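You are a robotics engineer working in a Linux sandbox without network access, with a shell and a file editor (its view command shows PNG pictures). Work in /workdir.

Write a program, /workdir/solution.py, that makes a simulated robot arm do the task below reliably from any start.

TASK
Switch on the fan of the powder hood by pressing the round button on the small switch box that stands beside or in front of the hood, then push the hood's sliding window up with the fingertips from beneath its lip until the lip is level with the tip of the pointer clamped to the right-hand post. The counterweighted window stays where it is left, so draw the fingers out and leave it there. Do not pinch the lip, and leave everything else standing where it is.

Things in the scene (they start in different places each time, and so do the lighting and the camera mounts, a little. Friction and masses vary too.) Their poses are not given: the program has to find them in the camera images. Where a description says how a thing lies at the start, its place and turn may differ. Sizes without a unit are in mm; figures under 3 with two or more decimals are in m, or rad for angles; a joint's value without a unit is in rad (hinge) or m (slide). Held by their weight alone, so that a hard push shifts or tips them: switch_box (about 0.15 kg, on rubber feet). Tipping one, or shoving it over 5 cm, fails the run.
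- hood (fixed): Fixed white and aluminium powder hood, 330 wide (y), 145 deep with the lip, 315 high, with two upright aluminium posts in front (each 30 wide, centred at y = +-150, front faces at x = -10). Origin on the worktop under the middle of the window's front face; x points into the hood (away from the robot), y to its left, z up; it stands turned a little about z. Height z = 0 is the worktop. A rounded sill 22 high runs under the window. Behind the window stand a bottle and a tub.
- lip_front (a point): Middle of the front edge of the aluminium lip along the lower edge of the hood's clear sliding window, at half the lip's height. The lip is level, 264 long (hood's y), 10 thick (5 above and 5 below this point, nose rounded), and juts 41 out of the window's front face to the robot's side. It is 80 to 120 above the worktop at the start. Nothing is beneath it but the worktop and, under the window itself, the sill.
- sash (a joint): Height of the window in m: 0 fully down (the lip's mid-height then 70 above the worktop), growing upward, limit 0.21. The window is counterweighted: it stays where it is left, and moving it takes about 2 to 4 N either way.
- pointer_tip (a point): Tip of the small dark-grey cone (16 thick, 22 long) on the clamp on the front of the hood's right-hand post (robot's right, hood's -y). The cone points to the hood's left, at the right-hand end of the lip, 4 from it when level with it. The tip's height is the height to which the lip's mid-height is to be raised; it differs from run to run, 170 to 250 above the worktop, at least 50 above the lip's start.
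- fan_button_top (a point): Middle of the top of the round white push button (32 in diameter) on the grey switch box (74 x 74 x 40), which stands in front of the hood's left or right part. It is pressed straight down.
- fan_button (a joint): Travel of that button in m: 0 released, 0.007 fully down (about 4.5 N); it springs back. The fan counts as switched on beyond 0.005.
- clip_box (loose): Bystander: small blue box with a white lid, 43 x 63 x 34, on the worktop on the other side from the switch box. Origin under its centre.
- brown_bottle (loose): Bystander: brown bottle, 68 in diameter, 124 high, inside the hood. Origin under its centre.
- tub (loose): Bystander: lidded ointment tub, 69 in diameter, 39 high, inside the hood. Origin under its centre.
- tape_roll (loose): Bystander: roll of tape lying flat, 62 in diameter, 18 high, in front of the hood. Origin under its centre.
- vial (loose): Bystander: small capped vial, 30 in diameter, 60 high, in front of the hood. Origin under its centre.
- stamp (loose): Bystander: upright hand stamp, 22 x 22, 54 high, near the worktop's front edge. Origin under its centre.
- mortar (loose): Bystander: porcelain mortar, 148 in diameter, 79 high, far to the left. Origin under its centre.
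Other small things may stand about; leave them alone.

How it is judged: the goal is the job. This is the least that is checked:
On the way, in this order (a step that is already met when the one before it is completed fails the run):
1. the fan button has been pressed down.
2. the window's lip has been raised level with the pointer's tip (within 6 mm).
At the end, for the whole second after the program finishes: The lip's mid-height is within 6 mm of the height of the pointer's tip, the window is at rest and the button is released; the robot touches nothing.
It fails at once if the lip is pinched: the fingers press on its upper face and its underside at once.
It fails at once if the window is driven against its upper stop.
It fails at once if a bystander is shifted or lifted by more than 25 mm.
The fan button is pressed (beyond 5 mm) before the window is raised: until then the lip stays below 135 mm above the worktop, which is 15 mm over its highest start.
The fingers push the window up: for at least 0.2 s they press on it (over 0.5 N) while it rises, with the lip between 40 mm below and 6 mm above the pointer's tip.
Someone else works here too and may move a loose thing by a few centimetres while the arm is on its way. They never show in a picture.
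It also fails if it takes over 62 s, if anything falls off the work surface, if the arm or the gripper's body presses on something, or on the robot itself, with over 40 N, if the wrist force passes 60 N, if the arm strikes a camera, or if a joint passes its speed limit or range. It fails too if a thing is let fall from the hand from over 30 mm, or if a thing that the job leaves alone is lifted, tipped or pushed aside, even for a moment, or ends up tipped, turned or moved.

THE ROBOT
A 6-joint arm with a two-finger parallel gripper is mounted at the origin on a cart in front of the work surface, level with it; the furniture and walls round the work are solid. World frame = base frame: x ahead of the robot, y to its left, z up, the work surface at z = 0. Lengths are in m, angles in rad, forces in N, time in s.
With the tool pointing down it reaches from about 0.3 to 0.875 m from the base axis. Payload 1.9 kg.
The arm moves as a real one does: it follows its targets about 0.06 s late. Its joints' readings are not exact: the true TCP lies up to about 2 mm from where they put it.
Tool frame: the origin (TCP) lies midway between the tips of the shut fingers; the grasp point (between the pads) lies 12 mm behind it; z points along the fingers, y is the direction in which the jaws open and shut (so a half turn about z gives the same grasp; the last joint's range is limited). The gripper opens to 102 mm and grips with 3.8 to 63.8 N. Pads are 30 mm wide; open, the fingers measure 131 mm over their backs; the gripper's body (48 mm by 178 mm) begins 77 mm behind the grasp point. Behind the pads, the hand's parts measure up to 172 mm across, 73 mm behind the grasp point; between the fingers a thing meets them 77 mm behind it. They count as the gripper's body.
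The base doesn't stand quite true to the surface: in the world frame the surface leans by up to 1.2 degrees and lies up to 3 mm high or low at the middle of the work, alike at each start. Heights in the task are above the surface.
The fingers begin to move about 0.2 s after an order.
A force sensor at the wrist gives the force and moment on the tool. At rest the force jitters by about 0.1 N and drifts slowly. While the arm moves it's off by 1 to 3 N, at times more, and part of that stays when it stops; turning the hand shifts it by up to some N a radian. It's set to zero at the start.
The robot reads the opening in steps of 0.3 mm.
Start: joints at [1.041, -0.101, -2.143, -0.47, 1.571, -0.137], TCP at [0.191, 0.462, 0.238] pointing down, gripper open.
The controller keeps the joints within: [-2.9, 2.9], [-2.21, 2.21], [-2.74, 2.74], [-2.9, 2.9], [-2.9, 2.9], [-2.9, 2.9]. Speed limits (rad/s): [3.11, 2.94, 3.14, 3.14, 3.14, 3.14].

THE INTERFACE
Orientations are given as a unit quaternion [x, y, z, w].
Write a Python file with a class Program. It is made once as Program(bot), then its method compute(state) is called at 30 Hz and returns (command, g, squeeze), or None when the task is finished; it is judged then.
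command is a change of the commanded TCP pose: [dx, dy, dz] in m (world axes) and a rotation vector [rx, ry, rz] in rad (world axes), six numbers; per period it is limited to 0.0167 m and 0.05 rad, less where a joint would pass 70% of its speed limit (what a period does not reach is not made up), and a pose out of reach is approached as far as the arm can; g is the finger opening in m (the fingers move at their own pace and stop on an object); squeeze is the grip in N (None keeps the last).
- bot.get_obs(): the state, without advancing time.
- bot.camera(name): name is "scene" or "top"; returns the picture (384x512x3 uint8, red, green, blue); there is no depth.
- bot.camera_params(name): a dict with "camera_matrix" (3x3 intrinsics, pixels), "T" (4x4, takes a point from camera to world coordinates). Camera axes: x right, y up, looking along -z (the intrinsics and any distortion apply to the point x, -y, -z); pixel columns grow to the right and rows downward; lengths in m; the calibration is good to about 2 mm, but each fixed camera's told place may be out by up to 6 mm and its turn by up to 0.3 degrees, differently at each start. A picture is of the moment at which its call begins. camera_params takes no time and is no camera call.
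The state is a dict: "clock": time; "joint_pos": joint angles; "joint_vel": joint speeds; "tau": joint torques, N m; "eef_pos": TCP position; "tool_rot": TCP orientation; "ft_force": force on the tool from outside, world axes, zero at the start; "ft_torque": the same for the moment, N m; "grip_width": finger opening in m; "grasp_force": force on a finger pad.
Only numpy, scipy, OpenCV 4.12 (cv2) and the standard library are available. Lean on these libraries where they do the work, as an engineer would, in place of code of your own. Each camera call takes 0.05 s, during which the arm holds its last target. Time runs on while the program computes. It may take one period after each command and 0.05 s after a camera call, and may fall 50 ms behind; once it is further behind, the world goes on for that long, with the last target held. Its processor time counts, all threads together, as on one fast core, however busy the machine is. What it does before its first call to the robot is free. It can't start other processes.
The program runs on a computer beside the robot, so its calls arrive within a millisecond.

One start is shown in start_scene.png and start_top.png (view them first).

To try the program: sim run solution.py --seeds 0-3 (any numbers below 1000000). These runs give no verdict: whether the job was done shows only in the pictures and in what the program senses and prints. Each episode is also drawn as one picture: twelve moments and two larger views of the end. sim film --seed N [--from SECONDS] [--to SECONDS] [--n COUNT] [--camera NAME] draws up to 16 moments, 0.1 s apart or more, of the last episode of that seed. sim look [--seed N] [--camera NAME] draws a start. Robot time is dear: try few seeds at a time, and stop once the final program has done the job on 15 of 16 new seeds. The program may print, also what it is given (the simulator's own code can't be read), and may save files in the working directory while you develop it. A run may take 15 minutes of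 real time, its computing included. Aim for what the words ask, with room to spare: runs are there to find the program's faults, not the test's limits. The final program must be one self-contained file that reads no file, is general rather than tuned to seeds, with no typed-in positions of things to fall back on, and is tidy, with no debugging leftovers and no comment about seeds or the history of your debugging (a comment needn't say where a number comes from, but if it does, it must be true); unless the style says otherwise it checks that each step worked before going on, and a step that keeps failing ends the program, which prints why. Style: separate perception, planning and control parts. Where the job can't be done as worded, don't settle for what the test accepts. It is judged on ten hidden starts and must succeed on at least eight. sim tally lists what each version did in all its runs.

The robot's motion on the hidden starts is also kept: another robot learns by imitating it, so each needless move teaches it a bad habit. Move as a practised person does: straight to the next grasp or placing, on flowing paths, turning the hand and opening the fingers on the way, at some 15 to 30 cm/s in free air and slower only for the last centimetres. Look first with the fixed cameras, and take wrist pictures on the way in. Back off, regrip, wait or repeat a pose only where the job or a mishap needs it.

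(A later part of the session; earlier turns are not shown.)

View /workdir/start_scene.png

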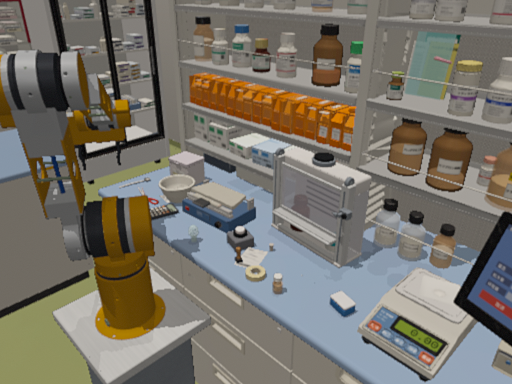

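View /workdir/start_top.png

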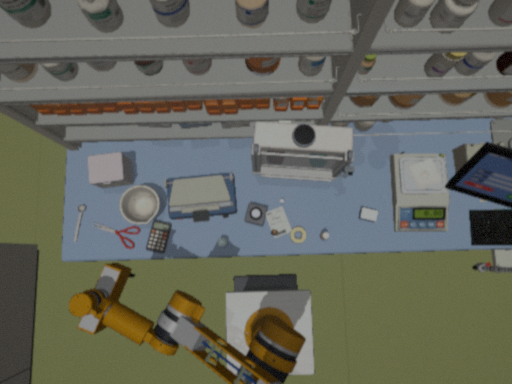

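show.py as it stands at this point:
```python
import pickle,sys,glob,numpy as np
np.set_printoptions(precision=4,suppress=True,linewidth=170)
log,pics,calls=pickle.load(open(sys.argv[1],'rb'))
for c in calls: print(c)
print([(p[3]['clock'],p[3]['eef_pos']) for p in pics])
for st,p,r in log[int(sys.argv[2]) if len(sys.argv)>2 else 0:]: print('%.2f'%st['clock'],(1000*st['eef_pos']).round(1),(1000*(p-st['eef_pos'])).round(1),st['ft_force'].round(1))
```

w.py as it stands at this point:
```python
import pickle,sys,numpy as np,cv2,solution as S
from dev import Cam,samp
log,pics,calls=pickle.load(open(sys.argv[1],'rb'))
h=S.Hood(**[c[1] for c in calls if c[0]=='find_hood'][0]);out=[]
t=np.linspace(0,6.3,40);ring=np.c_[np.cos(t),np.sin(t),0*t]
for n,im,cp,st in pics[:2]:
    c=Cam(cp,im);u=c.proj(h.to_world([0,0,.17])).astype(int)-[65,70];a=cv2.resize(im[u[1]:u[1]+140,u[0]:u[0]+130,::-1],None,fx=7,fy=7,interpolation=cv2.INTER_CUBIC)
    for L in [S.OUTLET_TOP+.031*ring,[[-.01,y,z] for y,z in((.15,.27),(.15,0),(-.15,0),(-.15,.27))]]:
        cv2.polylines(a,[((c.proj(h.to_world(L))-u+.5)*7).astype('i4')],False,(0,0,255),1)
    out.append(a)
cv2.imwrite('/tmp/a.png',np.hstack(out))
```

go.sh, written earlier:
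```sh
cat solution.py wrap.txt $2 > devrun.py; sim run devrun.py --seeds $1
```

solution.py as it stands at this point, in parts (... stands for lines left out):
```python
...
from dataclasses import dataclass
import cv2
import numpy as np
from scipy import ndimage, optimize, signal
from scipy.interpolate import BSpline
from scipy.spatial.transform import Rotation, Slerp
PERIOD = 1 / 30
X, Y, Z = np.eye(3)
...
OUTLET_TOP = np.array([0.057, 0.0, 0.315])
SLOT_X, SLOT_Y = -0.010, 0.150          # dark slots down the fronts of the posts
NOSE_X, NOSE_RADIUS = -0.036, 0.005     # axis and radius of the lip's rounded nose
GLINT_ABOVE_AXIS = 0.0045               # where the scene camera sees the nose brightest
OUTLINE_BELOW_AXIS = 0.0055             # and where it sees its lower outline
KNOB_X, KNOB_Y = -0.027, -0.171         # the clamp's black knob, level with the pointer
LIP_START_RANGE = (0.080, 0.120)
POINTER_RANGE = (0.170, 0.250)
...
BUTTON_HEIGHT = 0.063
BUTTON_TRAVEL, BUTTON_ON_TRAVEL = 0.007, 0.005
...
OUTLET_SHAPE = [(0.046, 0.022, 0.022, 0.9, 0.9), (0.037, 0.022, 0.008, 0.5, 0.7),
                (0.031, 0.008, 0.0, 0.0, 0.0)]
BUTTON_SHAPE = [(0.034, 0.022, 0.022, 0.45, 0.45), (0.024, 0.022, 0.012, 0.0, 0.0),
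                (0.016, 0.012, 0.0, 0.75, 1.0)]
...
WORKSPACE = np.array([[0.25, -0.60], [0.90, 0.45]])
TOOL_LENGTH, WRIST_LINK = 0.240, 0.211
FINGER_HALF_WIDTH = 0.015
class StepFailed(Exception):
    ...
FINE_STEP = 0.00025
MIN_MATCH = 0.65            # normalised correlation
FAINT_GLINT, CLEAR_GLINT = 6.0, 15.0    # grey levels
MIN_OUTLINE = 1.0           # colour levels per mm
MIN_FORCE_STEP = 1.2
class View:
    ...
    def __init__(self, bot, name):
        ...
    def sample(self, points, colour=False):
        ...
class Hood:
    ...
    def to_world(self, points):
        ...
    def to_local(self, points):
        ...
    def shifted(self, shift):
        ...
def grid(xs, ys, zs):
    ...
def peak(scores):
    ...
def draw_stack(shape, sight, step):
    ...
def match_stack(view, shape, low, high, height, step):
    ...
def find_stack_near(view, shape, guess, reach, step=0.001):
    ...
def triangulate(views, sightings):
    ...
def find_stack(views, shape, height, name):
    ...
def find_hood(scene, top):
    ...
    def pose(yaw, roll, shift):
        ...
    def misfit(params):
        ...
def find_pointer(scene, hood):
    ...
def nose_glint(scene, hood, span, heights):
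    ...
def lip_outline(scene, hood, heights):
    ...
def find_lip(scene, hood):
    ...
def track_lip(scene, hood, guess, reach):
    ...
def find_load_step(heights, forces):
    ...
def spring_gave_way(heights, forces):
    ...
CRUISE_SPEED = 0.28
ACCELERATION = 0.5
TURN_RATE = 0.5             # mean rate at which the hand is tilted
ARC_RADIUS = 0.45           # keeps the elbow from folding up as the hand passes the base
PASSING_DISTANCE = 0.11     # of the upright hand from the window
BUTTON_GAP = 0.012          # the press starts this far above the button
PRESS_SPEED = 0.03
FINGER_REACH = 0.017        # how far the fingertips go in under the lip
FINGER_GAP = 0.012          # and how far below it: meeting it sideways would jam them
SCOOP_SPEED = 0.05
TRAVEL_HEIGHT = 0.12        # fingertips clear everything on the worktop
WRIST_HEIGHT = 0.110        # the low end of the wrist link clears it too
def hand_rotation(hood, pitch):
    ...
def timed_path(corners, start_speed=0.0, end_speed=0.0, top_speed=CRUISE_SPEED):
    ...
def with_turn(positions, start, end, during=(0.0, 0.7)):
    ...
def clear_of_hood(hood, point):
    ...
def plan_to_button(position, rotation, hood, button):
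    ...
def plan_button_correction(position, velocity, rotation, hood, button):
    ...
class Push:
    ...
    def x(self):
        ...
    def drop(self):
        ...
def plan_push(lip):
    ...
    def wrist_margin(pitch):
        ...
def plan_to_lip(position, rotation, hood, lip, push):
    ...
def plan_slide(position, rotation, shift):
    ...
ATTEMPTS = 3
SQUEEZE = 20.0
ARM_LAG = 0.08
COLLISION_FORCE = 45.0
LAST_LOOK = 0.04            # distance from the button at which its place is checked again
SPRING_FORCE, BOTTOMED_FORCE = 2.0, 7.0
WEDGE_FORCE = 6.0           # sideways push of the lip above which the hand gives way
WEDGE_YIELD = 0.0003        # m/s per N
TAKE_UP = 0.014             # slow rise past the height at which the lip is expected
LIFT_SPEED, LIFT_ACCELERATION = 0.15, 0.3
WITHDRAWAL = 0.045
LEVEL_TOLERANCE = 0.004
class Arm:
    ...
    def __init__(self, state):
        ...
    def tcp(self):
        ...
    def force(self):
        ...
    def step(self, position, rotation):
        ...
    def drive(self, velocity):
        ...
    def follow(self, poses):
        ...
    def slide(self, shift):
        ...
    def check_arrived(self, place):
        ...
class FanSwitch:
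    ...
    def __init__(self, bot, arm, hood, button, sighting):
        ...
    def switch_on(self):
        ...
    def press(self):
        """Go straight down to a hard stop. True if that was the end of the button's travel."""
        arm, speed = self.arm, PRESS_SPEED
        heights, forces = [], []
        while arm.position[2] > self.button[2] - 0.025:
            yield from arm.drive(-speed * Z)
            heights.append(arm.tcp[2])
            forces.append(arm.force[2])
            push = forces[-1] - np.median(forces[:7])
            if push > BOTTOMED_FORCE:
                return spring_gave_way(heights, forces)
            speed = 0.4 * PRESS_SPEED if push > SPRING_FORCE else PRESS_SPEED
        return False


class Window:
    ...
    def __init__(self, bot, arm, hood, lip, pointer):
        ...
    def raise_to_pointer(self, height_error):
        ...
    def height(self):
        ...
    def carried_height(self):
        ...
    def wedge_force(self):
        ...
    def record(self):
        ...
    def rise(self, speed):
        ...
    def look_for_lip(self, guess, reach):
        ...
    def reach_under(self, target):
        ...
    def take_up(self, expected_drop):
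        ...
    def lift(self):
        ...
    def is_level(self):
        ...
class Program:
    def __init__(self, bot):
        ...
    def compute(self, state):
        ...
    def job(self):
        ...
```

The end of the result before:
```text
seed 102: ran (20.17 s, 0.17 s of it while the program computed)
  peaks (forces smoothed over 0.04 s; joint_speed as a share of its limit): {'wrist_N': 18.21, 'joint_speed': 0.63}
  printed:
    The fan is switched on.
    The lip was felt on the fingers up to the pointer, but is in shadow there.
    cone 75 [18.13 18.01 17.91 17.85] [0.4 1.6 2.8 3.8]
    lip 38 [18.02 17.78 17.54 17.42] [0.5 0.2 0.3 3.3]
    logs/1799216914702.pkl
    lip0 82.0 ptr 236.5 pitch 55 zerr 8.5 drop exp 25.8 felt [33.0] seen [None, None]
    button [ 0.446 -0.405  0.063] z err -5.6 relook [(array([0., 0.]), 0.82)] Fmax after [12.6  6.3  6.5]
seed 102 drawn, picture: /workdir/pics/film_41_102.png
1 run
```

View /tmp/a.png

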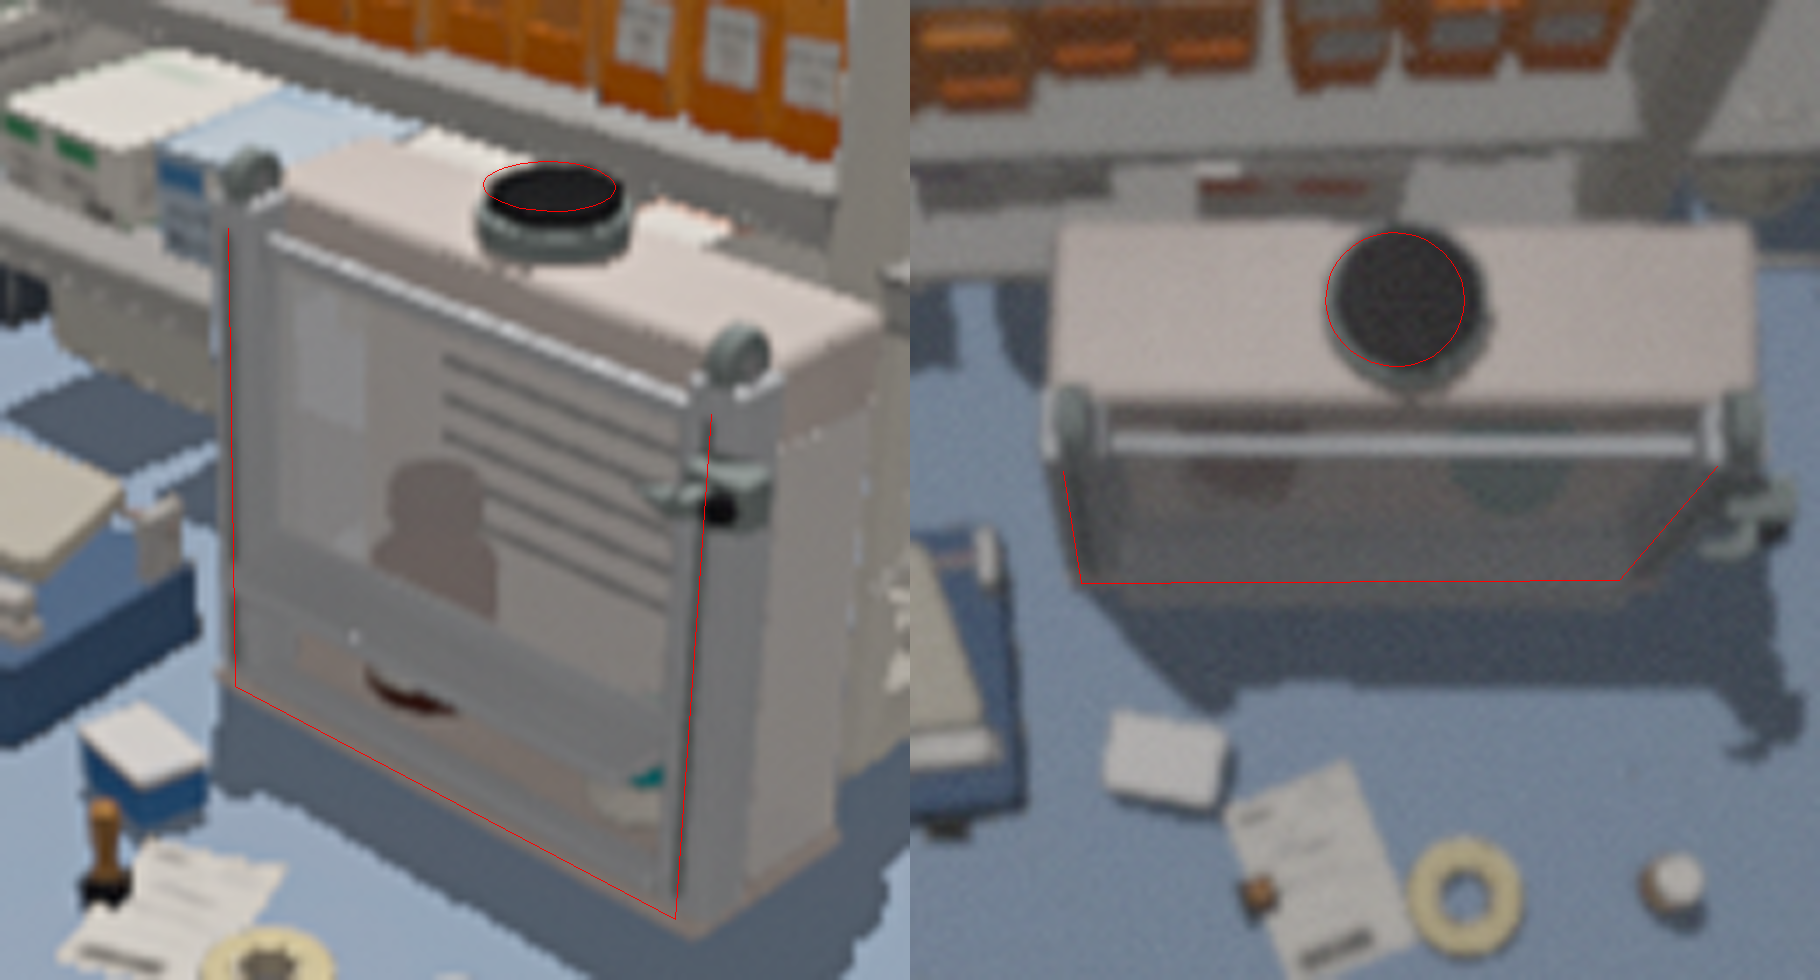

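```bash
cd /workdir; sed -n '1,/^class FanSwitch/p' solution.py
```

```text
"""Switch on the powder hood's fan, then push its window up to the pointer.

The button is pressed with the shut fingers pointing down. The hand then tilts
forward, slips the fingertips under the lip and lifts it, while the scene camera
compares the heights of lip and pointer. Lengths are in m, angles in rad.
"""
from dataclasses import dataclass

import cv2
import numpy as np
from scipy import ndimage, optimize, signal
from scipy.interpolate import BSpline
from scipy.spatial.transform import Rotation, Slerp

PERIOD = 1 / 30
X, Y, Z = np.eye(3)

# The hood, in its own frame.
OUTLET_TOP = np.array([0.057, 0.0, 0.315])
SLOT_X, SLOT_Y = -0.010, 0.150          # dark slots down the fronts of the posts
NOSE_X, NOSE_RADIUS = -0.036, 0.005     # axis and radius of the lip's rounded nose
GLINT_ABOVE_AXIS = 0.0045               # where the scene camera sees the nose brightest
OUTLINE_BELOW_AXIS = 0.0055             # and where it sees its lower outline
KNOB_X, KNOB_Y = -0.027, -0.171         # the clamp's black knob, level with the pointer
LIP_START_RANGE = (0.080, 0.120)
POINTER_RANGE = (0.170, 0.250)

# The switch box.
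BUTTON_HEIGHT = 0.063
BUTTON_TRAVEL, BUTTON_ON_TRAVEL = 0.007, 0.005

# Round landmarks as stacks of cylinders, lowest first:
# (radius, depth of its foot and of its top below the landmark's top, side shade, top shade).
OUTLET_SHAPE = [(0.046, 0.022, 0.022, 0.9, 0.9), (0.037, 0.022, 0.008, 0.5, 0.7),
                (0.031, 0.008, 0.0, 0.0, 0.0)]
BUTTON_SHAPE = [(0.034, 0.022, 0.022, 0.45, 0.45), (0.024, 0.022, 0.012, 0.0, 0.0),
                (0.016, 0.012, 0.0, 0.75, 1.0)]

# The arm.
WORKSPACE = np.array([[0.25, -0.60], [0.90, 0.45]])
TOOL_LENGTH, WRIST_LINK = 0.240, 0.211
FINGER_HALF_WIDTH = 0.015


class StepFailed(Exception):
    """A step of the job did not work; the message says why."""


# ---------------------------------------------------------------- perception

FINE_STEP = 0.00025
MIN_MATCH = 0.65            # normalised correlation
FAINT_GLINT, CLEAR_GLINT = 6.0, 15.0    # grey levels
MIN_OUTLINE = 1.0           # colour levels per mm
MIN_FORCE_STEP = 1.2


class View:
    """One picture from a fixed camera, with its calibration."""

    def __init__(self, bot, name):
        params = bot.camera_params(name)
        self.intrinsics = params["camera_matrix"]
        self.centre = params["T"][:3, 3]
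        self.axes = params["T"][:3, :3] * [1, -1, -1]
        self.rgb = bot.camera(name).astype(np.float32)
        self.grey = cv2.cvtColor(self.rgb, cv2.COLOR_RGB2GRAY)

    def sample(self, points, colour=False):
        """Brightness or colour at a (rows, columns, 3) array of world points."""
        pixels = (points - self.centre) @ (self.axes @ self.intrinsics.T)
        pixels = (pixels[..., :2] / pixels[..., 2:]).astype(np.float32)
        return cv2.remap(self.rgb if colour else self.grey, pixels, None, cv2.INTER_CUBIC,
                         borderMode=cv2.BORDER_REPLICATE)


@dataclass
class Hood:
    """Pose of the hood in the world."""
    origin: np.ndarray
    axes: np.ndarray

    def to_world(self, points):
        return np.asarray(points) @ self.axes.T + self.origin

    def to_local(self, points):
        return (np.asarray(points) - self.origin) @ self.axes

    def shifted(self, shift):
        return Hood(self.to_world(shift), self.axes)


def grid(xs, ys, zs):
    """Points of an axis-parallel plane; one of the arguments is a single number."""
    return np.stack(np.meshgrid(xs, ys, zs, indexing="ij"), axis=-1).squeeze()


def peak(scores):
    """Index of the highest score."""
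    return np.unravel_index(np.argmax(scores), scores.shape)


def draw_stack(shape, sight, step):
    """Template and mask of a stack of cylinders seen along `sight`, in the plane of its top."""
    parallax = sight[:2] / sight[2]
    reach = shape[0][0] + shape[0][1] * np.linalg.norm(parallax)
    ticks = step * np.arange(-np.ceil(reach / step), np.ceil(reach / step) + 1)
    plane = grid(ticks, ticks, 0.0)[..., :2]
    picture = np.full(plane.shape[:2], -1, np.float32)
    for radius, foot, top, side_shade, top_shade in shape:
        for depth in np.linspace(foot, top, 6):
            inside = np.linalg.norm(plane - depth * parallax, axis=-1) <= radius
            picture[inside] = top_shade if depth == top else side_shade
    return picture.clip(0), (picture >= 0).astype(np.float32)


def match_stack(view, shape, low, high, height, step):
    """How well the stack fits at each place of a level rectangle: (places, scores)."""
    template, mask = draw_stack(shape, view.centre - [*(low + high) / 2, height], step)
    pad = len(template) // 2
    xs, ys = (a + step * np.arange(-pad, round((b - a) / step) + pad) for a, b in zip(low, high))
    places = grid(xs, ys, height)
    picture = np.log(view.sample(places).clip(0) + 30)
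    scores = cv2.matchTemplate(picture, template, cv2.TM_CCOEFF_NORMED, mask=mask)
    return places[pad:-pad, pad:-pad], np.nan_to_num(scores, posinf=0, neginf=0)


def find_stack_near(view, shape, guess, reach, step=0.001):
    """Best place for the stack near a guess, at the guess's height: (place, score)."""
    places, scores = match_stack(view, shape, guess[:2] - reach, guess[:2] + reach, guess[2], step)
    return places[peak(scores)], scores.max()


def triangulate(views, sightings):
    """The point nearest to the lines from each camera through its sighting."""
    rays = [seen - view.centre for view, seen in zip(views, sightings)]
    across = [np.eye(3) - np.outer(ray, ray) / (ray @ ray) for ray in rays]
    return np.linalg.solve(sum(across), sum(a @ seen for a, seen in zip(across, sightings)))


def find_stack(views, shape, height, name):
    """Search the workspace in both views: the stack's top, and its sighting in each view."""
    maps = [match_stack(view, shape, *WORKSPACE, height, 0.004) for view in views]
    agreement = sum(ndimage.maximum_filter(scores, 7) for _, scores in maps)
    guess = maps[0][0][peak(ndimage.uniform_filter(agreement, 3))]
    sightings, scores = zip(*(find_stack_near(view, shape, guess, 0.03) for view in views))
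    if min(scores) < MIN_MATCH:
        raise StepFailed(f"cannot see the {name} in both cameras")
    return triangulate(views, sightings), sightings


def find_hood(scene, top):
    """Place the hood by its fan outlet and turn it until the posts' slots fit."""
    outlet, _ = find_stack((scene, top), OUTLET_SHAPE, OUTLET_TOP[2], "hood's fan outlet")
    heights = np.linspace(0.03, 0.26, 40)
    probes = np.concatenate([grid(SLOT_X, y + np.array([-0.006, 0, 0.006]), heights)
                             for y in (-SLOT_Y, SLOT_Y)], axis=1)

    def pose(yaw, roll, shift):
        axes = Rotation.from_euler("xz", [roll, yaw]).as_matrix()
        return Hood(outlet - axes @ (OUTLET_TOP + shift * Y), axes)

    def misfit(params):
        right, slot, left = scene.sample(pose(*params).to_world(probes))
        return -np.clip((np.minimum(left, right) - slot) / (slot + 15), -0.1, 0.25).mean()

    spacing = np.array([0.015, 0.015, 0.003])
    start = optimize.brute(lambda p: misfit([p[0], 0.0, p[1]]),
                           (slice(-0.3, 0.3, spacing[0]), slice(-0.012, 0.013, spacing[2])),
                           finish=None)
    simplex = [start[0], 0.0, start[1]] + np.vstack([np.zeros(3), np.diag(spacing)])
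    fit = optimize.minimize(misfit, simplex[0], method="Nelder-Mead",
                            options={"initial_simplex": simplex, "xatol": 2e-4})
    if -fit.fun < 0.03:
        raise StepFailed("cannot see the hood's posts")
    return pose(*fit.x)


def find_pointer(scene, hood):
    """Height of the pointer in the hood's frame, from the centre of the clamp's knob."""
    step = 0.0005
    places = grid(KNOB_X, KNOB_Y + np.arange(-0.018, 0.018, step),
                  np.arange(POINTER_RANGE[0] - 0.03, POINTER_RANGE[1] + 0.03, step))
    picture = scene.sample(hood.to_world(places))
    smooth = cv2.GaussianBlur(picture, None, 0.003 / step)
    darkest = peak(-smooth)
    if smooth[darkest] > 0.85 * np.median(picture):
        raise StepFailed("cannot see the pointer's clamp")
    distance = np.linalg.norm(places - places[darkest], axis=-1)
    surround = np.percentile(picture[(distance > 0.011) & (distance < 0.014)], 25)
    weights = (surround - picture).clip(0) * (distance < 0.012)
    return np.average(places[..., 2], weights=weights)


def nose_glint(scene, hood, span, heights):
    """For each trial height of the lip, the strength of a bright line along its nose.

    The line must also stand out from the nose's underside and from the window's frame above it.
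    """
    pad = round(0.045 / FINE_STEP)
    rows = heights[0] + GLINT_ABOVE_AXIS + FINE_STEP * np.arange(-pad, len(heights) + pad)
    picture = scene.sample(hood.to_world(grid(NOSE_X, np.arange(*span, 0.002), rows)))
    width, trials = 0.002 / FINE_STEP, pad + np.arange(len(heights))
    ridge = -ndimage.gaussian_filter1d(picture, width, axis=1, order=2) * (2 * width) ** 2
    ridge = ndimage.gaussian_filter1d(np.median(ridge, axis=0), width / 2)[trials]
    shade = np.median(picture, axis=0)
    underside = shade[trials - round(0.007 / FINE_STEP)]
    frame = shade[trials[:, None] + np.arange(pad // 2, pad)].min(axis=1)
    strength = np.minimum(ridge, shade[trials] - np.maximum(underside, frame))
    return {i: strength[i] for i in signal.find_peaks(ridge)[0]}, strength


def lip_outline(scene, hood, heights):
    """For each trial height of the lip, the change of colour across its lower outline."""
    places = grid(NOSE_X, np.arange(-0.125, 0.08, 0.002), heights - OUTLINE_BELOW_AXIS)
    picture = scene.sample(hood.to_world(places), colour=True)
    slope = ndimage.gaussian_filter1d(picture, 0.0015 / FINE_STEP, axis=1, order=1)
    return np.linalg.norm(slope, axis=-1).mean(axis=0) * 0.001 / FINE_STEP


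def find_lip(scene, hood):
    """Starting height of the lip: from the glint on its nose or, in shadow, from its outline."""
    heights = np.arange(LIP_START_RANGE[0] - 0.015, LIP_START_RANGE[1] + 0.012, FINE_STEP)
    lines, _ = nose_glint(scene, hood, (-0.120, 0.100), heights)
    _, left_end = nose_glint(scene, hood, (0.110, 0.130), heights)
    # Of the hood's bright level lines, only the nose reaches across the left post.
    lines = [i for i in lines if lines[i] > FAINT_GLINT and left_end[i] > FAINT_GLINT / 3]
    if lines:
        whole = heights[max(lines, key=lambda i: left_end[i])]
        beside_pointer = track_lip(scene, hood, whole, 0.003)
        return whole if beside_pointer is None else beside_pointer
    outline = lip_outline(scene, hood, heights)
    if outline.max() < MIN_OUTLINE:
        raise StepFailed("cannot see the window's lip")
    return heights[np.argmax(outline)]


def track_lip(scene, hood, guess, reach):
    """Height of the lip's right-hand part, or None if it shows no clear glint near the guess."""
    heights = guess + np.arange(-reach, reach, FINE_STEP)
    lines, _ = nose_glint(scene, hood, (-0.128, -0.075), heights)
    clear = [i for i in lines if lines[i] > CLEAR_GLINT]
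    return heights[max(clear, key=lines.get)] if clear else None


def find_load_step(heights, forces):
    """Height at which a rising hand took up a load: a sudden, lasting drop in the upward force."""
    splits = np.arange(2, len(forces) - 1)
    sudden = -np.diff(forces)[splits - 1]
    lasting = np.array([np.mean(forces[:i][-6:]) - np.mean(forces[i:][:6]) for i in splits])
    best = np.argmax(sudden + 1.5 * lasting)
    if lasting[best] < MIN_FORCE_STEP:
        return None
    return (heights[splits[best] - 1] + heights[splits[best]]) / 2


def spring_gave_way(heights, forces):
    """Whether a press met a spring over the switch's travel before it came to a hard stop."""
    above_stop, forces = np.asarray(heights) - heights[-1], np.asarray(forces)
    sprung = forces[(above_stop > 0.001) & (above_stop < BUTTON_ON_TRAVEL)]
    free = forces[above_stop > BUTTON_TRAVEL + 0.001]
    baseline = np.median(free) if len(free) else forces[0]
    return len(sprung) > 0 and np.median(sprung) - baseline > MIN_FORCE_STEP


# ------------------------------------------------------------------ planning

CRUISE_SPEED = 0.28
ACCELERATION = 0.5
TURN_RATE = 0.5             # mean rate at which the hand is tilted
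ARC_RADIUS = 0.45           # keeps the elbow from folding up as the hand passes the base
PASSING_DISTANCE = 0.11     # of the upright hand from the window
BUTTON_GAP = 0.012          # the press starts this far above the button
PRESS_SPEED = 0.03
FINGER_REACH = 0.017        # how far the fingertips go in under the lip
FINGER_GAP = 0.012          # and how far below it: meeting it sideways would jam them
SCOOP_SPEED = 0.05
TRAVEL_HEIGHT = 0.12        # fingertips clear everything on the worktop
WRIST_HEIGHT = 0.110        # the low end of the wrist link clears it too


def hand_rotation(hood, pitch):
    """Fingers towards the hood, `pitch` below level, jaws side by side along the lip."""
    along = np.array([np.cos(pitch), 0.0, -np.sin(pitch)])
    return Rotation.from_matrix(hood.axes @ np.column_stack([np.cross(-Y, along), -Y, along]))


def timed_path(corners, start_speed=0.0, end_speed=0.0, top_speed=CRUISE_SPEED):
    """One position per period along a spline that rounds off the corners."""
    degree = min(3, len(corners) - 1)
    knots = np.pad(np.linspace(0, 1, len(corners) - degree + 1), degree, mode="edge")
    spline = BSpline(knots, np.array(corners), degree)
    u = np.linspace(0, 1, 300)
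    steps = np.linalg.norm(np.diff(spline(u), axis=0), axis=1)
    length = np.r_[0, np.cumsum(steps)]
    tangent = spline(u, 1)
    curvature = (np.linalg.norm(np.cross(tangent, spline(u, 2)), axis=1)
                 / np.linalg.norm(tangent, axis=1) ** 3)
    limit = np.minimum(top_speed ** 2, ACCELERATION / (curvature + 1e-9))
    limit[[0, -1]] = start_speed ** 2, end_speed ** 2
    speed = np.sqrt(np.min(limit + 2 * ACCELERATION * np.abs(length[:, None] - length), axis=1))
    times = np.r_[0, np.cumsum(2 * steps / (speed[1:] + speed[:-1]))]
    ticks = np.linspace(0, times[-1], int(np.ceil(times[-1] / PERIOD)) + 1)
    strides = np.diff(np.interp(ticks, times, length))
    strides = np.pad(strides, 3, constant_values=(start_speed * PERIOD, end_speed * PERIOD))
    covered = np.cumsum(ndimage.gaussian_filter1d(strides, 2.5, mode="nearest"))
    return spline(np.interp(covered / covered[-1], length / length[-1], u))


def with_turn(positions, start, end, during=(0.0, 0.7)):
    """Poses along the positions, the hand turning smoothly during a part of the move."""
    u = np.interp(np.arange(1, len(positions) + 1) / len(positions), during, (0, 1))
    turn = Slerp([0, 1], Rotation.concatenate([start, end]))
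    return list(zip(positions, turn(u * u * (3 - 2 * u))))


def clear_of_hood(hood, point):
    """The point, drawn back if need be so that the hand passes the pointer's clamp."""
    return point - max(0.0, hood.to_local(point)[0] + PASSING_DISTANCE) * hood.axes[:, 0]


def plan_to_button(position, rotation, hood, button):
    """An arc round the robot's base that ends coming straight down on the button."""
    middle = (position + button)[:2] / 2
    middle *= max(1.0, ARC_RADIUS / np.hypot(*middle))
    corners = [position, np.r_[middle, position[2]], clear_of_hood(hood, button + 0.13 * Z),
               button + 0.06 * Z, button + BUTTON_GAP * Z]
    return with_turn(timed_path(corners, end_speed=PRESS_SPEED), rotation,
                     hand_rotation(hood, np.pi / 2))


def plan_button_correction(position, velocity, rotation, hood, button):
    """Carry on from the present motion to above a button that is not where it was."""
    lead = position + 0.08 * velocity - 0.002 * Z
    over = np.r_[button[:2], max(lead[2], button[2] + 2 * BUTTON_GAP)]
    corners = [position, lead, over, button + BUTTON_GAP * Z]
    return with_turn(timed_path(corners, np.linalg.norm(velocity), PRESS_SPEED), rotation,
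                     hand_rotation(hood, np.pi / 2))


@dataclass
class Push:
    """How the fingers sit under the lip, in the hood's frame."""
    pitch: float

    @property
    def x(self):
        return NOSE_X - NOSE_RADIUS + FINGER_REACH - FINGER_HALF_WIDTH * np.sin(self.pitch)

    @property
    def drop(self):
        """Height of the lip above the TCP while the fingers carry it."""
        standoff = FINGER_HALF_WIDTH + NOSE_RADIUS
        return (standoff + (self.x - NOSE_X) * np.sin(self.pitch)) / np.cos(self.pitch)


def plan_push(lip):
    """The flattest hand for which the wrist link, which swings down as it tilts, stays clear."""
    def wrist_margin(pitch):
        tcp = lip - Push(pitch).drop - FINGER_GAP
        return tcp + TOOL_LENGTH * np.sin(pitch) - WRIST_LINK * np.cos(pitch) - WRIST_HEIGHT

    flattest, steepest = np.radians([45, 65])
    if wrist_margin(flattest) >= 0:
        return Push(flattest)
    return Push(optimize.brentq(wrist_margin, flattest, steepest))


def plan_to_lip(position, rotation, hood, lip, push):
    """Up from the button, down in front of the lip and in under it, ending on the rise."""
    under = np.array([push.x, 0.0, lip - push.drop - FINGER_GAP])
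    before = under - 0.025 * X
    height = max(TRAVEL_HEIGHT, under[2] + 0.04)
    above = before + (height - under[2]) * (Z - 0.5 * X)
    lifted = np.r_[hood.to_local(clear_of_hood(hood, position))[:2], height]
    corners = [position, *hood.to_world([lifted, above, before, under, under + 0.003 * Z])]
    goal = hand_rotation(hood, push.pitch)
    turn_time = (goal * rotation.inv()).magnitude() / TURN_RATE
    distance = np.linalg.norm(np.diff(corners[:3], axis=0), axis=1).sum()
    speed = distance / max(turn_time, distance / CRUISE_SPEED)
    positions = timed_path(corners, end_speed=SCOOP_SPEED, top_speed=speed)
    return with_turn(positions, rotation, goal, during=(0.1, 0.95))


def plan_slide(position, rotation, shift):
    """A straight move without turning."""
    return [(point, rotation) for point in timed_path([position, position + shift])]


# ------------------------------------------------------------------- control

ATTEMPTS = 3
SQUEEZE = 20.0
ARM_LAG = 0.08
COLLISION_FORCE = 45.0
LAST_LOOK = 0.04            # distance from the button at which its place is checked again
SPRING_FORCE, BOTTOMED_FORCE = 2.0, 7.0
WEDGE_FORCE = 6.0           # sideways push of the lip above which the hand gives way
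WEDGE_YIELD = 0.0003        # m/s per N
TAKE_UP = 0.014             # slow rise past the height at which the lip is expected
LIFT_SPEED, LIFT_ACCELERATION = 0.15, 0.3
WITHDRAWAL = 0.045
LEVEL_TOLERANCE = 0.004


class Arm:
    """Turns poses into commands. Its moves are generators that yield one command a period."""

    def __init__(self, state):
        self.state = state
        self.position = state["eef_pos"].copy()
        self.rotation = Rotation.from_quat(state["tool_rot"])
        self.velocity = np.zeros(3)

    @property
    def tcp(self):
        return self.state["eef_pos"]

    @property
    def force(self):
        return self.state["ft_force"]

    def step(self, position, rotation):
        if np.linalg.norm(self.force) > COLLISION_FORCE:
            raise StepFailed("the hand has run into something")
        shift, turn = position - self.position, rotation * self.rotation.inv()
        self.position, self.rotation, self.velocity = position, rotation, shift / PERIOD
        yield np.r_[shift, turn.as_rotvec()], 0.0, SQUEEZE

    def drive(self, velocity):
        yield from self.step(self.position + velocity * PERIOD, self.rotation)

    def follow(self, poses):
        for pose in poses:
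            yield from self.step(*pose)

    def slide(self, shift):
        yield from self.follow(plan_slide(self.position, self.rotation, shift))

    def check_arrived(self, place):
        if np.linalg.norm(self.tcp - self.position) > 0.015:
            raise StepFailed(f"the arm cannot reach {place}")


class FanSwitch:
```

```bash
cd /workdir; python3 - <<'E'
s=open('solution.py').read()
def rep(a,b):
    global s
    assert s.count(a)==1,a
    s=s.replace(a,b)
rep('''forward, slips the fingertips under the lip and lifts it, while the scene camera
compares the heights of lip and pointer. Lengths are in m, angles in rad.''','''forward, slips the fingertips under the lip and lifts it to the pointer, guided by
the wrist force and the scene camera. Lengths are in m, angles in rad, forces in N.''')
rep("0.4 * PRESS_SPEED","0.3 * PRESS_SPEED")
rep('''    """For each trial height of the lip, the strength of a bright line along its nose.

    The line must also stand out from the nose's underside and from the window's frame above it.
''','''    """Look for a bright line along the lip's nose at each trial height of the lip.

    The line must also stand out from the nose's underside and from the window's frame above it.
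    Returns the lines found as {index of height: strength}, and the strength at every height.
''')
rep("# The arm.\nWORKSPACE = np.array([[0.25, -0.60], [0.90, 0.45]])","# The arm.\nWORKSPACE = np.array([[0.25, -0.60], [0.90, 0.45]])     # corners of the area searched")
open('solution.py','w').write(s)
E
awk 'length>100' solution.py; sim run solution.py --seeds 200-207 | grep -v drawn
```

```text
seed 200: ran (10.87 s, 0.1 s of it while the program computed)
  peaks (forces smoothed over 0.04 s; joint_speed as a share of its limit): {'wrist_N': 22.55, 'joint_speed': 0.41}
  printed:
    The fan is switched on.
    The lip is seen -1.5 mm from the pointer.
seed 201: ran (10.02 s, 0.12 s of it while the program computed)
  peaks (forces smoothed over 0.04 s; joint_speed as a share of its limit): {'wrist_N': 17.09, 'joint_speed': 0.38}
  printed:
    The fan is switched on.
    The lip is seen -1.3 mm from the pointer.
seed 202: ran (11.96 s, 0.06 s of it while the program computed)
  peaks (forces smoothed over 0.04 s; joint_speed as a share of its limit): {'wrist_N': 17.83, 'joint_speed': 0.41}
  printed:
    The fan is switched on.
    The lip is seen +0.5 mm from the pointer.
seed 203: ran (10.5 s, 0.1 s of it while the program computed)
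  peaks (forces smoothed over 0.04 s; joint_speed as a share of its limit): {'wrist_N': 25.99, 'joint_speed': 0.35}
  printed:
    The fan is switched on.
    The lip is seen -0.3 mm from the pointer.
seed 204: ran (9.84 s, 0.11 s of it while the program computed)
  peaks (forces smoothed over 0.04 s; joint_speed as a share of its limit): {'wrist_N': 14.32, 'joint_speed': 0.41}
  printed:
    The fan is switched on.
    The lip is seen +0.0 mm from the pointer.
seed 205: ran (6.48 s, 0.12 s of it while the program computed)
  peaks (forces smoothed over 0.04 s; joint_speed as a share of its limit): {'wrist_N': 60.11, 'joint_speed': 0.4}
  printed:
    The fan is switched on.
    Stopped: the hand has run into something.
seed 206: ran (10.59 s, 0.09 s of it while the program computed)
  peaks (forces smoothed over 0.04 s; joint_speed as a share of its limit): {'wrist_N': 18.83, 'joint_speed': 0.38}
  printed:
    The fan is switched on.
    The lip is seen -0.3 mm from the pointer.
seed 207: ran (11.74 s, 0.17 s of it while the program computed)
  peaks (forces smoothed over 0.04 s; joint_speed as a share of its limit): {'wrist_N': 14.84, 'joint_speed': 0.47}
  printed:
    The fan is switched on.
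    The lip is seen +0.3 mm from the pointer.
8 run
```

```bash
cd /workdir; mv logs/* old; sh go.sh 205; python3 show.py logs/* 65; python3 w.py logs/*; sim film --seed 205 --from 4 --to 6.4 --n 4
```

View /tmp/a.png

```text
seed 205: ran (6.51 s, 0.15 s of it while the program computed)
  peaks (forces smoothed over 0.04 s; joint_speed as a share of its limit): {'wrist_N': 60.21, 'joint_speed': 0.4}
  printed:
    The fan is switched on.
    Stopped: the hand has run into something.
    logs/1799217026576.pkl
    lip0 123.0 ptr 205.7 pitch 47 zerr -0.7 drop exp 31.0 felt [] seen []
    button [ 0.443 -0.019  0.067] z err 3.3 relook [(array([ 0., -0.]), 0.89)] Fmax after [80.2 14.8  4.7]
seed 205 drawn, picture: /workdir/pics/film_50_205.png
1 run
('find_stack_near', (array([ 0.687, -0.169,  0.315]), np.float32(0.892673)))
('find_stack_near', (array([ 0.683, -0.172,  0.315]), np.float32(0.89614743)))
('find_stack', (array([ 0.6823, -0.1717,  0.3172]), (array([ 0.687, -0.169,  0.315]), array([ 0.683, -0.172,  0.315]))))
('find_hood', {'origin': array([ 0.6254, -0.1684,  0.0022]), 'axes': array([[ 0.9984,  0.0557,  0.0004],
       [-0.0557,  0.9984,  0.0079],
       [ 0.    , -0.008 ,  1.    ]])})
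('find_stack_near', (array([ 0.446, -0.015,  0.063]), np.float32(0.88699764)))
('find_stack_near', (array([ 0.444, -0.02 ,  0.063]), np.float32(0.8413383)))
('find_stack', (array([ 0.4429, -0.0193,  0.0667]), (array([ 0.446, -0.015,  0.063]), array([ 0.444, -0.02 ,  0.063]))))
('track_lip', None)
('find_lip', np.float64(0.12300000000000005))
('find_pointer', np.float64(0.20565277256920922))
('plan_push', {'pitch': 0.8128862693313604})
('find_stack_near', (array([ 0.446, -0.015,  0.063]), np.float32(0.88723445)))
('spring_gave_way', np.True_)
[(0.0, array([0.1911, 0.4615, 0.2377])), (0.05, array([0.1911, 0.4615, 0.2377])), (2.95, array([ 0.4425, -0.0196,  0.114 ]))]
2.42 [424.1  51.6 192.6] [  5.3 -20.6 -11.8] [-0.4 -0.3  1.4]
2.45 [426.3  43.4 189.4] [  5.  -19.5 -12.5] [-1.7 -0.   1.7]
2.48 [428.4  35.5 185.9] [  4.7 -18.1 -13.2] [ 1.4 -1.9  1.6]
2.52 [430.4  28.  182.2] [  4.3 -16.6 -13.8] [0.9 0.3 0.3]
2.55 [432.3  20.9 178.2] [  3.8 -14.8 -14.3] [ 0.6 -0.6 -0. ]
2.58 [433.9  14.4 173.9] [  3.4 -13.1 -14.8] [ 0.9 -0.   0.7]
2.62 [435.5   8.4 169.4] [  3.  -11.3 -15.2] [ 1.5 -0.6  0.2]
2.65 [436.8   3.1 164.8] [  2.6  -9.7 -15.8] [-0.8 -2.3  2.3]
2.68 [438.1  -1.6 159.9] [  2.3  -8.1 -16.4] [-1.3 -1.6  0.4]
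2.72 [439.2  -5.7 154.9] [  1.9  -6.7 -17.1] [-1.9 -1.3  0.3]
2.75 [440.1  -9.2 149.6] [  1.4  -5.2 -17.8] [-1.  -0.2  0.8]
2.78 [441.  -12.2 144.2] [  1.   -3.9 -18.3] [-0.   1.1 -0.4]
2.82 [441.7 -14.6 138.4] [  0.6  -2.6 -18.6] [ 0.7  0.1 -1.4]
2.85 [442.2 -16.5 132.4] [  0.4  -1.5 -18.4] [ 0.8 -1.2 -0.8]
2.88 [442.5 -18.  126.3] [  0.2  -0.6 -17.7] [-0.5 -1.5 -1.6]
2.92 [442.6 -19.  120.1] [  0.2   0.1 -16.5] [-0.6 -0.6 -1.5]
2.95 [442.5 -19.6 114. ] [  0.3   0.5 -14.9] [-0.9 -0.8 -0.3]
3.03 [440.1 -19.6 100.6] [ 2.7  0.4 -5.5] [-1.8  0.3 -3.5]
3.07 [440.3 -19.6  98.6] [ 2.6  0.4 -7. ] [-0.5 -0.2 -1.1]
3.10 [441.9 -19.9  97.7] [ 1.   0.6 -9. ] [-0.9 -0.6  2.1]
3.13 [443.2 -20.2  96. ] [-0.3  0.9 -9.8] [ 0.2 -1.   2. ]
3.17 [443.5 -20.2  93.2] [-0.7  0.9 -9.1] [-0.7 -0.1  1. ]
3.20 [443.3 -20.2  89.9] [-0.4  0.9 -7.5] [-1.4 -0.2 -1.1]
3.23 [442.8 -20.1  86.8] [ 0.1  0.8 -5.8] [-0.6  0.2 -1.1]
3.27 [442.4 -20.   84.1] [ 0.5  0.7 -4.4] [-0.2 -0.  -0.9]
3.30 [442.2 -20.   82.2] [ 0.7  0.7 -3.5] [ 0.1  1.1 -1. ]
3.33 [442.3 -20.   80.8] [ 0.6  0.7 -3.1] [-0.   0.9 -0.6]
3.37 [442.5 -20.   79.8] [ 0.4  0.8 -3.2] [-0.3  0.   0.3]
3.40 [442.8 -20.   79.1] [ 0.1  0.7 -3.5] [-0.1 -0.3  0.2]
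3.43 [443.1 -20.   78.5] [-0.3  0.7 -3.9] [-0.4 -0.5  0.4]
3.47 [443.4 -19.9  77.9] [-0.5  0.6 -4.3] [-0.3 -0.1 -0.3]
3.50 [443.6 -19.8  77.2] [-0.7  0.5 -4.5] [-0.4 -0.2 -0.3]
3.53 [443.7 -19.7  76.3] [-0.8  0.4 -4.6] [-0.6 -0.8  0.6]
3.57 [443.7 -19.6  75.2] [-0.8  0.3 -4.6] [-0.3 -0.   0.3]
3.60 [443.6 -19.5  74.1] [-0.7  0.2 -4.4] [-0.6 -0.1  0.7]
3.63 [443.5 -19.3  72.9] [-0.6  0.1 -4.3] [-0.2  0.3 -0. ]
3.67 [443.4 -19.2  71.7] [-0.5 -0.1 -4.1] [-0.1  0.5  0.6]
3.70 [443.3 -19.2  70.6] [-0.5 -0.1 -3.9] [-0.  -0.   0.6]
3.73 [443.3 -19.1  69.4] [-0.4 -0.2 -3.8] [-0.4  0.3  0.7]
3.77 [443.2 -19.1  68.3] [-0.3 -0.2 -3.7] [-0.9  0.3  0.2]
3.80 [443.2 -19.   67.2] [-0.3 -0.3 -3.6] [-0.6  0.2  0.6]
3.83 [443.2 -19.   66.2] [-0.3 -0.3 -3.5] [-0.5  0.1  0.7]
3.87 [443.2 -19.   65.2] [-0.3 -0.3 -3.5] [-0.7  0.1  0.6]
3.90 [443.1 -18.9  64.1] [-0.3 -0.4 -3.5] [-0.6 -0.8 -0.3]
3.93 [443.2 -18.9  63.2] [-0.3 -0.4 -3.5] [-1.1 -0.2  1.2]
3.97 [443.2 -18.9  62.2] [-0.3 -0.4 -3.5] [-1.9 -0.4  1.4]
4.00 [443.2 -19.   61.2] [-0.3 -0.3 -3.5] [-1.8 -1.2  1.7]
4.03 [443.2 -18.9  60.2] [-0.3 -0.3 -2.8] [-1.8 -1.3  3.2]
4.07 [443.2 -19.   59.2] [-0.3 -0.3 -2.1] [-1.5 -1.6  3. ]
4.10 [443.2 -19.   58.3] [-0.3 -0.3 -1.5] [-0.2 -2.   3.4]
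4.13 [443.2 -18.9  57.7] [-0.3 -0.4 -1.3] [-0.4 -2.2  3.5]
4.17 [443.2 -19.   57.4] [-0.3 -0.3 -1.2] [-0.6 -1.9  3.9]
4.20 [443.2 -19.   57.2] [-0.3 -0.3 -1.4] [-1.5 -1.8  4.1]
4.23 [443.2 -19.   57.1] [-0.4 -0.3 -1.5] [-2.7 -1.3  4. ]
4.27 [443.3 -19.   57. ] [-0.4 -0.3 -1.7] [-2.7 -1.6  4.1]
4.30 [443.3 -19.   56.8] [-0.4 -0.3 -1.8] [-3.2 -1.2  4.5]
4.33 [443.3 -19.   56.6] [-0.4 -0.3 -1.9] [-3.1 -1.3  4.7]
4.37 [443.3 -19.   56.3] [-0.4 -0.3 -1.5] [-5.9 -1.2  9.9]
4.40 [443.4 -19.1  56.2] [-0.6 -0.2 -1.1] [-10.7  -0.3  17. ]
4.43 [443.5 -19.1  56.1] [-0.6 -0.2 -0.6] [-13.2   0.6  21.8]
4.47 [443.5 -19.1  56.1] [-0.6 -0.2  0.1] [-13.2   0.6  20.2]
4.50 [443.5 -19.   56.3] [-0.6 -0.3  1. ] [-7.2  0.  11.4]
4.53 [443.3 -19.   56.5] [-0.4 -0.3  2.2] [-1.1 -0.9  3.9]
4.57 [443.2 -19.   57. ] [-0.2 -0.5  3.6] [ 1.9 -1.5  3.8]
4.60 [443.2 -19.   57.9] [ 0.  -0.7  5.1] [ 2.5 -1.3  3.8]
4.63 [443.  -18.9  59.1] [ 0.4 -1.1  6.8] [ 2.2 -1.4  2.3]
4.67 [442.8 -18.8  60.8] [ 1.  -1.7  8.4] [ 2.5 -0.4  1.6]
4.70 [442.9 -18.8  63.3] [ 1.5 -2.5  9.7] [-0.2  0.4  0.8]
4.73 [443.3 -18.8  66.3] [ 2.  -3.6 10.6] [ 1.4  1.3 -0.3]
4.77 [443.9 -19.2  70.1] [ 2.5 -4.8 11.1] [ 0.1  1.8 -0.8]
4.80 [444.7 -19.9  74.2] [ 3.1 -6.  11.1] [ 0.7 -0.6  0.6]
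4.83 [445.8 -21.   78.7] [ 3.6 -7.2 10.7] [-0.4 -0.6  0.8]
4.87 [447.3 -22.6  83.4] [ 4.1 -8.4  9.8] [-0.7 -1.   0.1]
4.90 [449.  -24.5  88. ] [ 4.7 -9.4  8.7] [-0.4 -1.3  0.1]
4.93 [450.8 -27.   92.3] [  5.3 -10.3   7.6] [-0.9 -1.1 -0.2]
4.97 [453.1 -29.9  96.5] [  5.6 -10.9   6.2] [-1.3 -0.  -0.8]
5.00 [455.6 -33.3 100.5] [  5.7 -11.2   4.8] [-1.9 -0.8  0.4]
5.03 [458.3 -37.  103.8] [  5.9 -11.4   3.6] [-1.2 -0.9  1.1]
5.07 [460.9 -40.8 106.8] [  6.1 -11.5   2.7] [0.4 0.5 1.2]
5.10 [463.7 -44.7 109.4] [  6.2 -11.5   1.7] [-0.   0.2 -0.4]
5.13 [466.5 -48.7 111.6] [  6.4 -11.6   0.9] [-0.7  0.8 -0.6]
5.17 [469.4 -52.8 113.5] [  6.5 -11.6   0.3] [0.7 1.7 1.8]
5.20 [472.2 -56.8 115. ] [  6.7 -11.7  -0.2] [0.6 2.6 1.2]
5.23 [475.1 -60.9 116.3] [  6.8 -11.7  -0.6] [1.3 1.1 2.7]
5.27 [478.1 -65.1 117.4] [  7.  -11.8  -1. ] [0.2 0.6 1.2]
5.30 [481.  -69.2 118.2] [  7.1 -11.8  -1.3] [ 1.1  1.2 -0.7]
5.33 [484.  -73.4 118.9] [  7.2 -11.8  -1.5] [ 2.  -0.5  0.2]
5.37 [487.  -77.6 119.4] [  7.3 -11.8  -1.8] [-0.   0.7  0.9]
5.40 [489.9 -81.7 119.7] [  7.6 -11.9  -2. ] [ 0.2  1.6 -0.2]
5.43 [492.7 -85.8 119.7] [  8.  -11.9  -1.9] [-0.   0.8  0.1]
5.47 [495.5 -89.9 119.6] [  8.3 -12.   -1.8] [-0.1  1.   0.2]
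5.50 [498.4 -94.  119.5] [  8.6 -12.1  -1.9] [-0.8  0.2  2.7]
5.53 [501.4 -98.1 119.3] [  8.7 -12.1  -2. ] [-1.6 -0.7  1.7]
5.57 [ 504.5 -102.3  119.1] [  8.8 -12.   -2.1] [-0.7 -0.3  1.5]
5.60 [ 507.6 -106.5  118.7] [  8.8 -12.   -2.2] [-0.3 -0.1  0.9]
5.63 [ 510.8 -110.6  118.3] [  8.9 -11.9  -2.3] [0.4 0.7 0.6]
5.67 [ 513.9 -114.8  117.7] [  9.  -11.9  -2.4] [0.5 0.7 0.2]
5.70 [ 517.  -118.9  117.1] [  9.1 -11.8  -2.5] [-1.5  0.   2.3]
5.73 [ 520.2 -122.9  116.3] [  9.2 -11.7  -2.6] [0.2 0.1 1.5]
5.77 [ 523.4 -127.   115.5] [  9.3 -11.5  -2.7] [ 0.5 -0.7  1.6]
5.80 [ 526.6 -131.1  114.5] [  9.4 -11.3  -3. ] [-0.9 -1.1 -0.8]
5.83 [ 529.8 -135.   113.5] [  9.5 -11.   -3.2] [ 0.6 -1.3  0.2]
5.87 [ 533.1 -139.   112.3] [  9.5 -10.6  -3.6] [ 0.6 -1.2  0.5]
5.90 [ 536.4 -142.8  111.1] [  9.5 -10.1  -4.1] [ 1.  -0.9  1.6]
5.93 [ 539.7 -146.6  109.7] [ 9.5 -9.4 -4.6] [ 0.4 -1.5  2.3]
5.97 [ 543.  -150.1  108.1] [ 9.4 -8.4 -5.2] [-1.1 -1.1  1.4]
6.00 [ 546.3 -153.5  106.3] [ 9.2 -7.3 -5.9] [-0.9 -0.8  0.4]
6.03 [ 549.5 -156.6  104.3] [ 9.  -5.9 -6.6] [-1.8 -0.5  1.4]
6.07 [ 552.7 -159.2  102. ] [ 8.9 -4.3 -7.2] [-1.2 -2.7  1.3]
6.10 [ 555.8 -161.5   99.5] [ 8.8 -2.7 -7.5] [-0.8 -0.5 -0.2]
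6.13 [ 558.8 -163.1   96.8] [ 8.8 -1.3 -7.2] [-0.1 -2.  -0.6]
6.17 [ 561.7 -164.3   93.7] [ 9.  -0.4 -6.2] [-0.4 -0.5 -1.3]
6.20 [ 564.6 -164.9   90.6] [ 9.2  0.  -4.6] [-0.3 -0.9  0.6]
6.23 [ 567.4 -165.3   87.4] [ 9.3  0.3 -2.6] [-1.1 -0.3 -0.4]
6.27 [ 570.2 -165.5   84.6] [ 9.1  0.3 -0.5] [ 0.1  0.  -0.1]
6.30 [ 572.9 -165.5   82.4] [8.6 0.2 1.2] [-0.4 -0.5 -1.6]
6.33 [ 575.7 -165.6   81. ] [7.8 0.1 2.3] [-1.1 -0.1  0.2]
6.37 [ 578.3 -165.5   80.3] [7. 0. 3.] [-1.  -0.4  0.4]
6.40 [ 579.3 -165.7   78.9] [5.9 0.2 4.4] [-80.2  14.8   4.7]
picture: /workdir/pics/part_3_205.png
```

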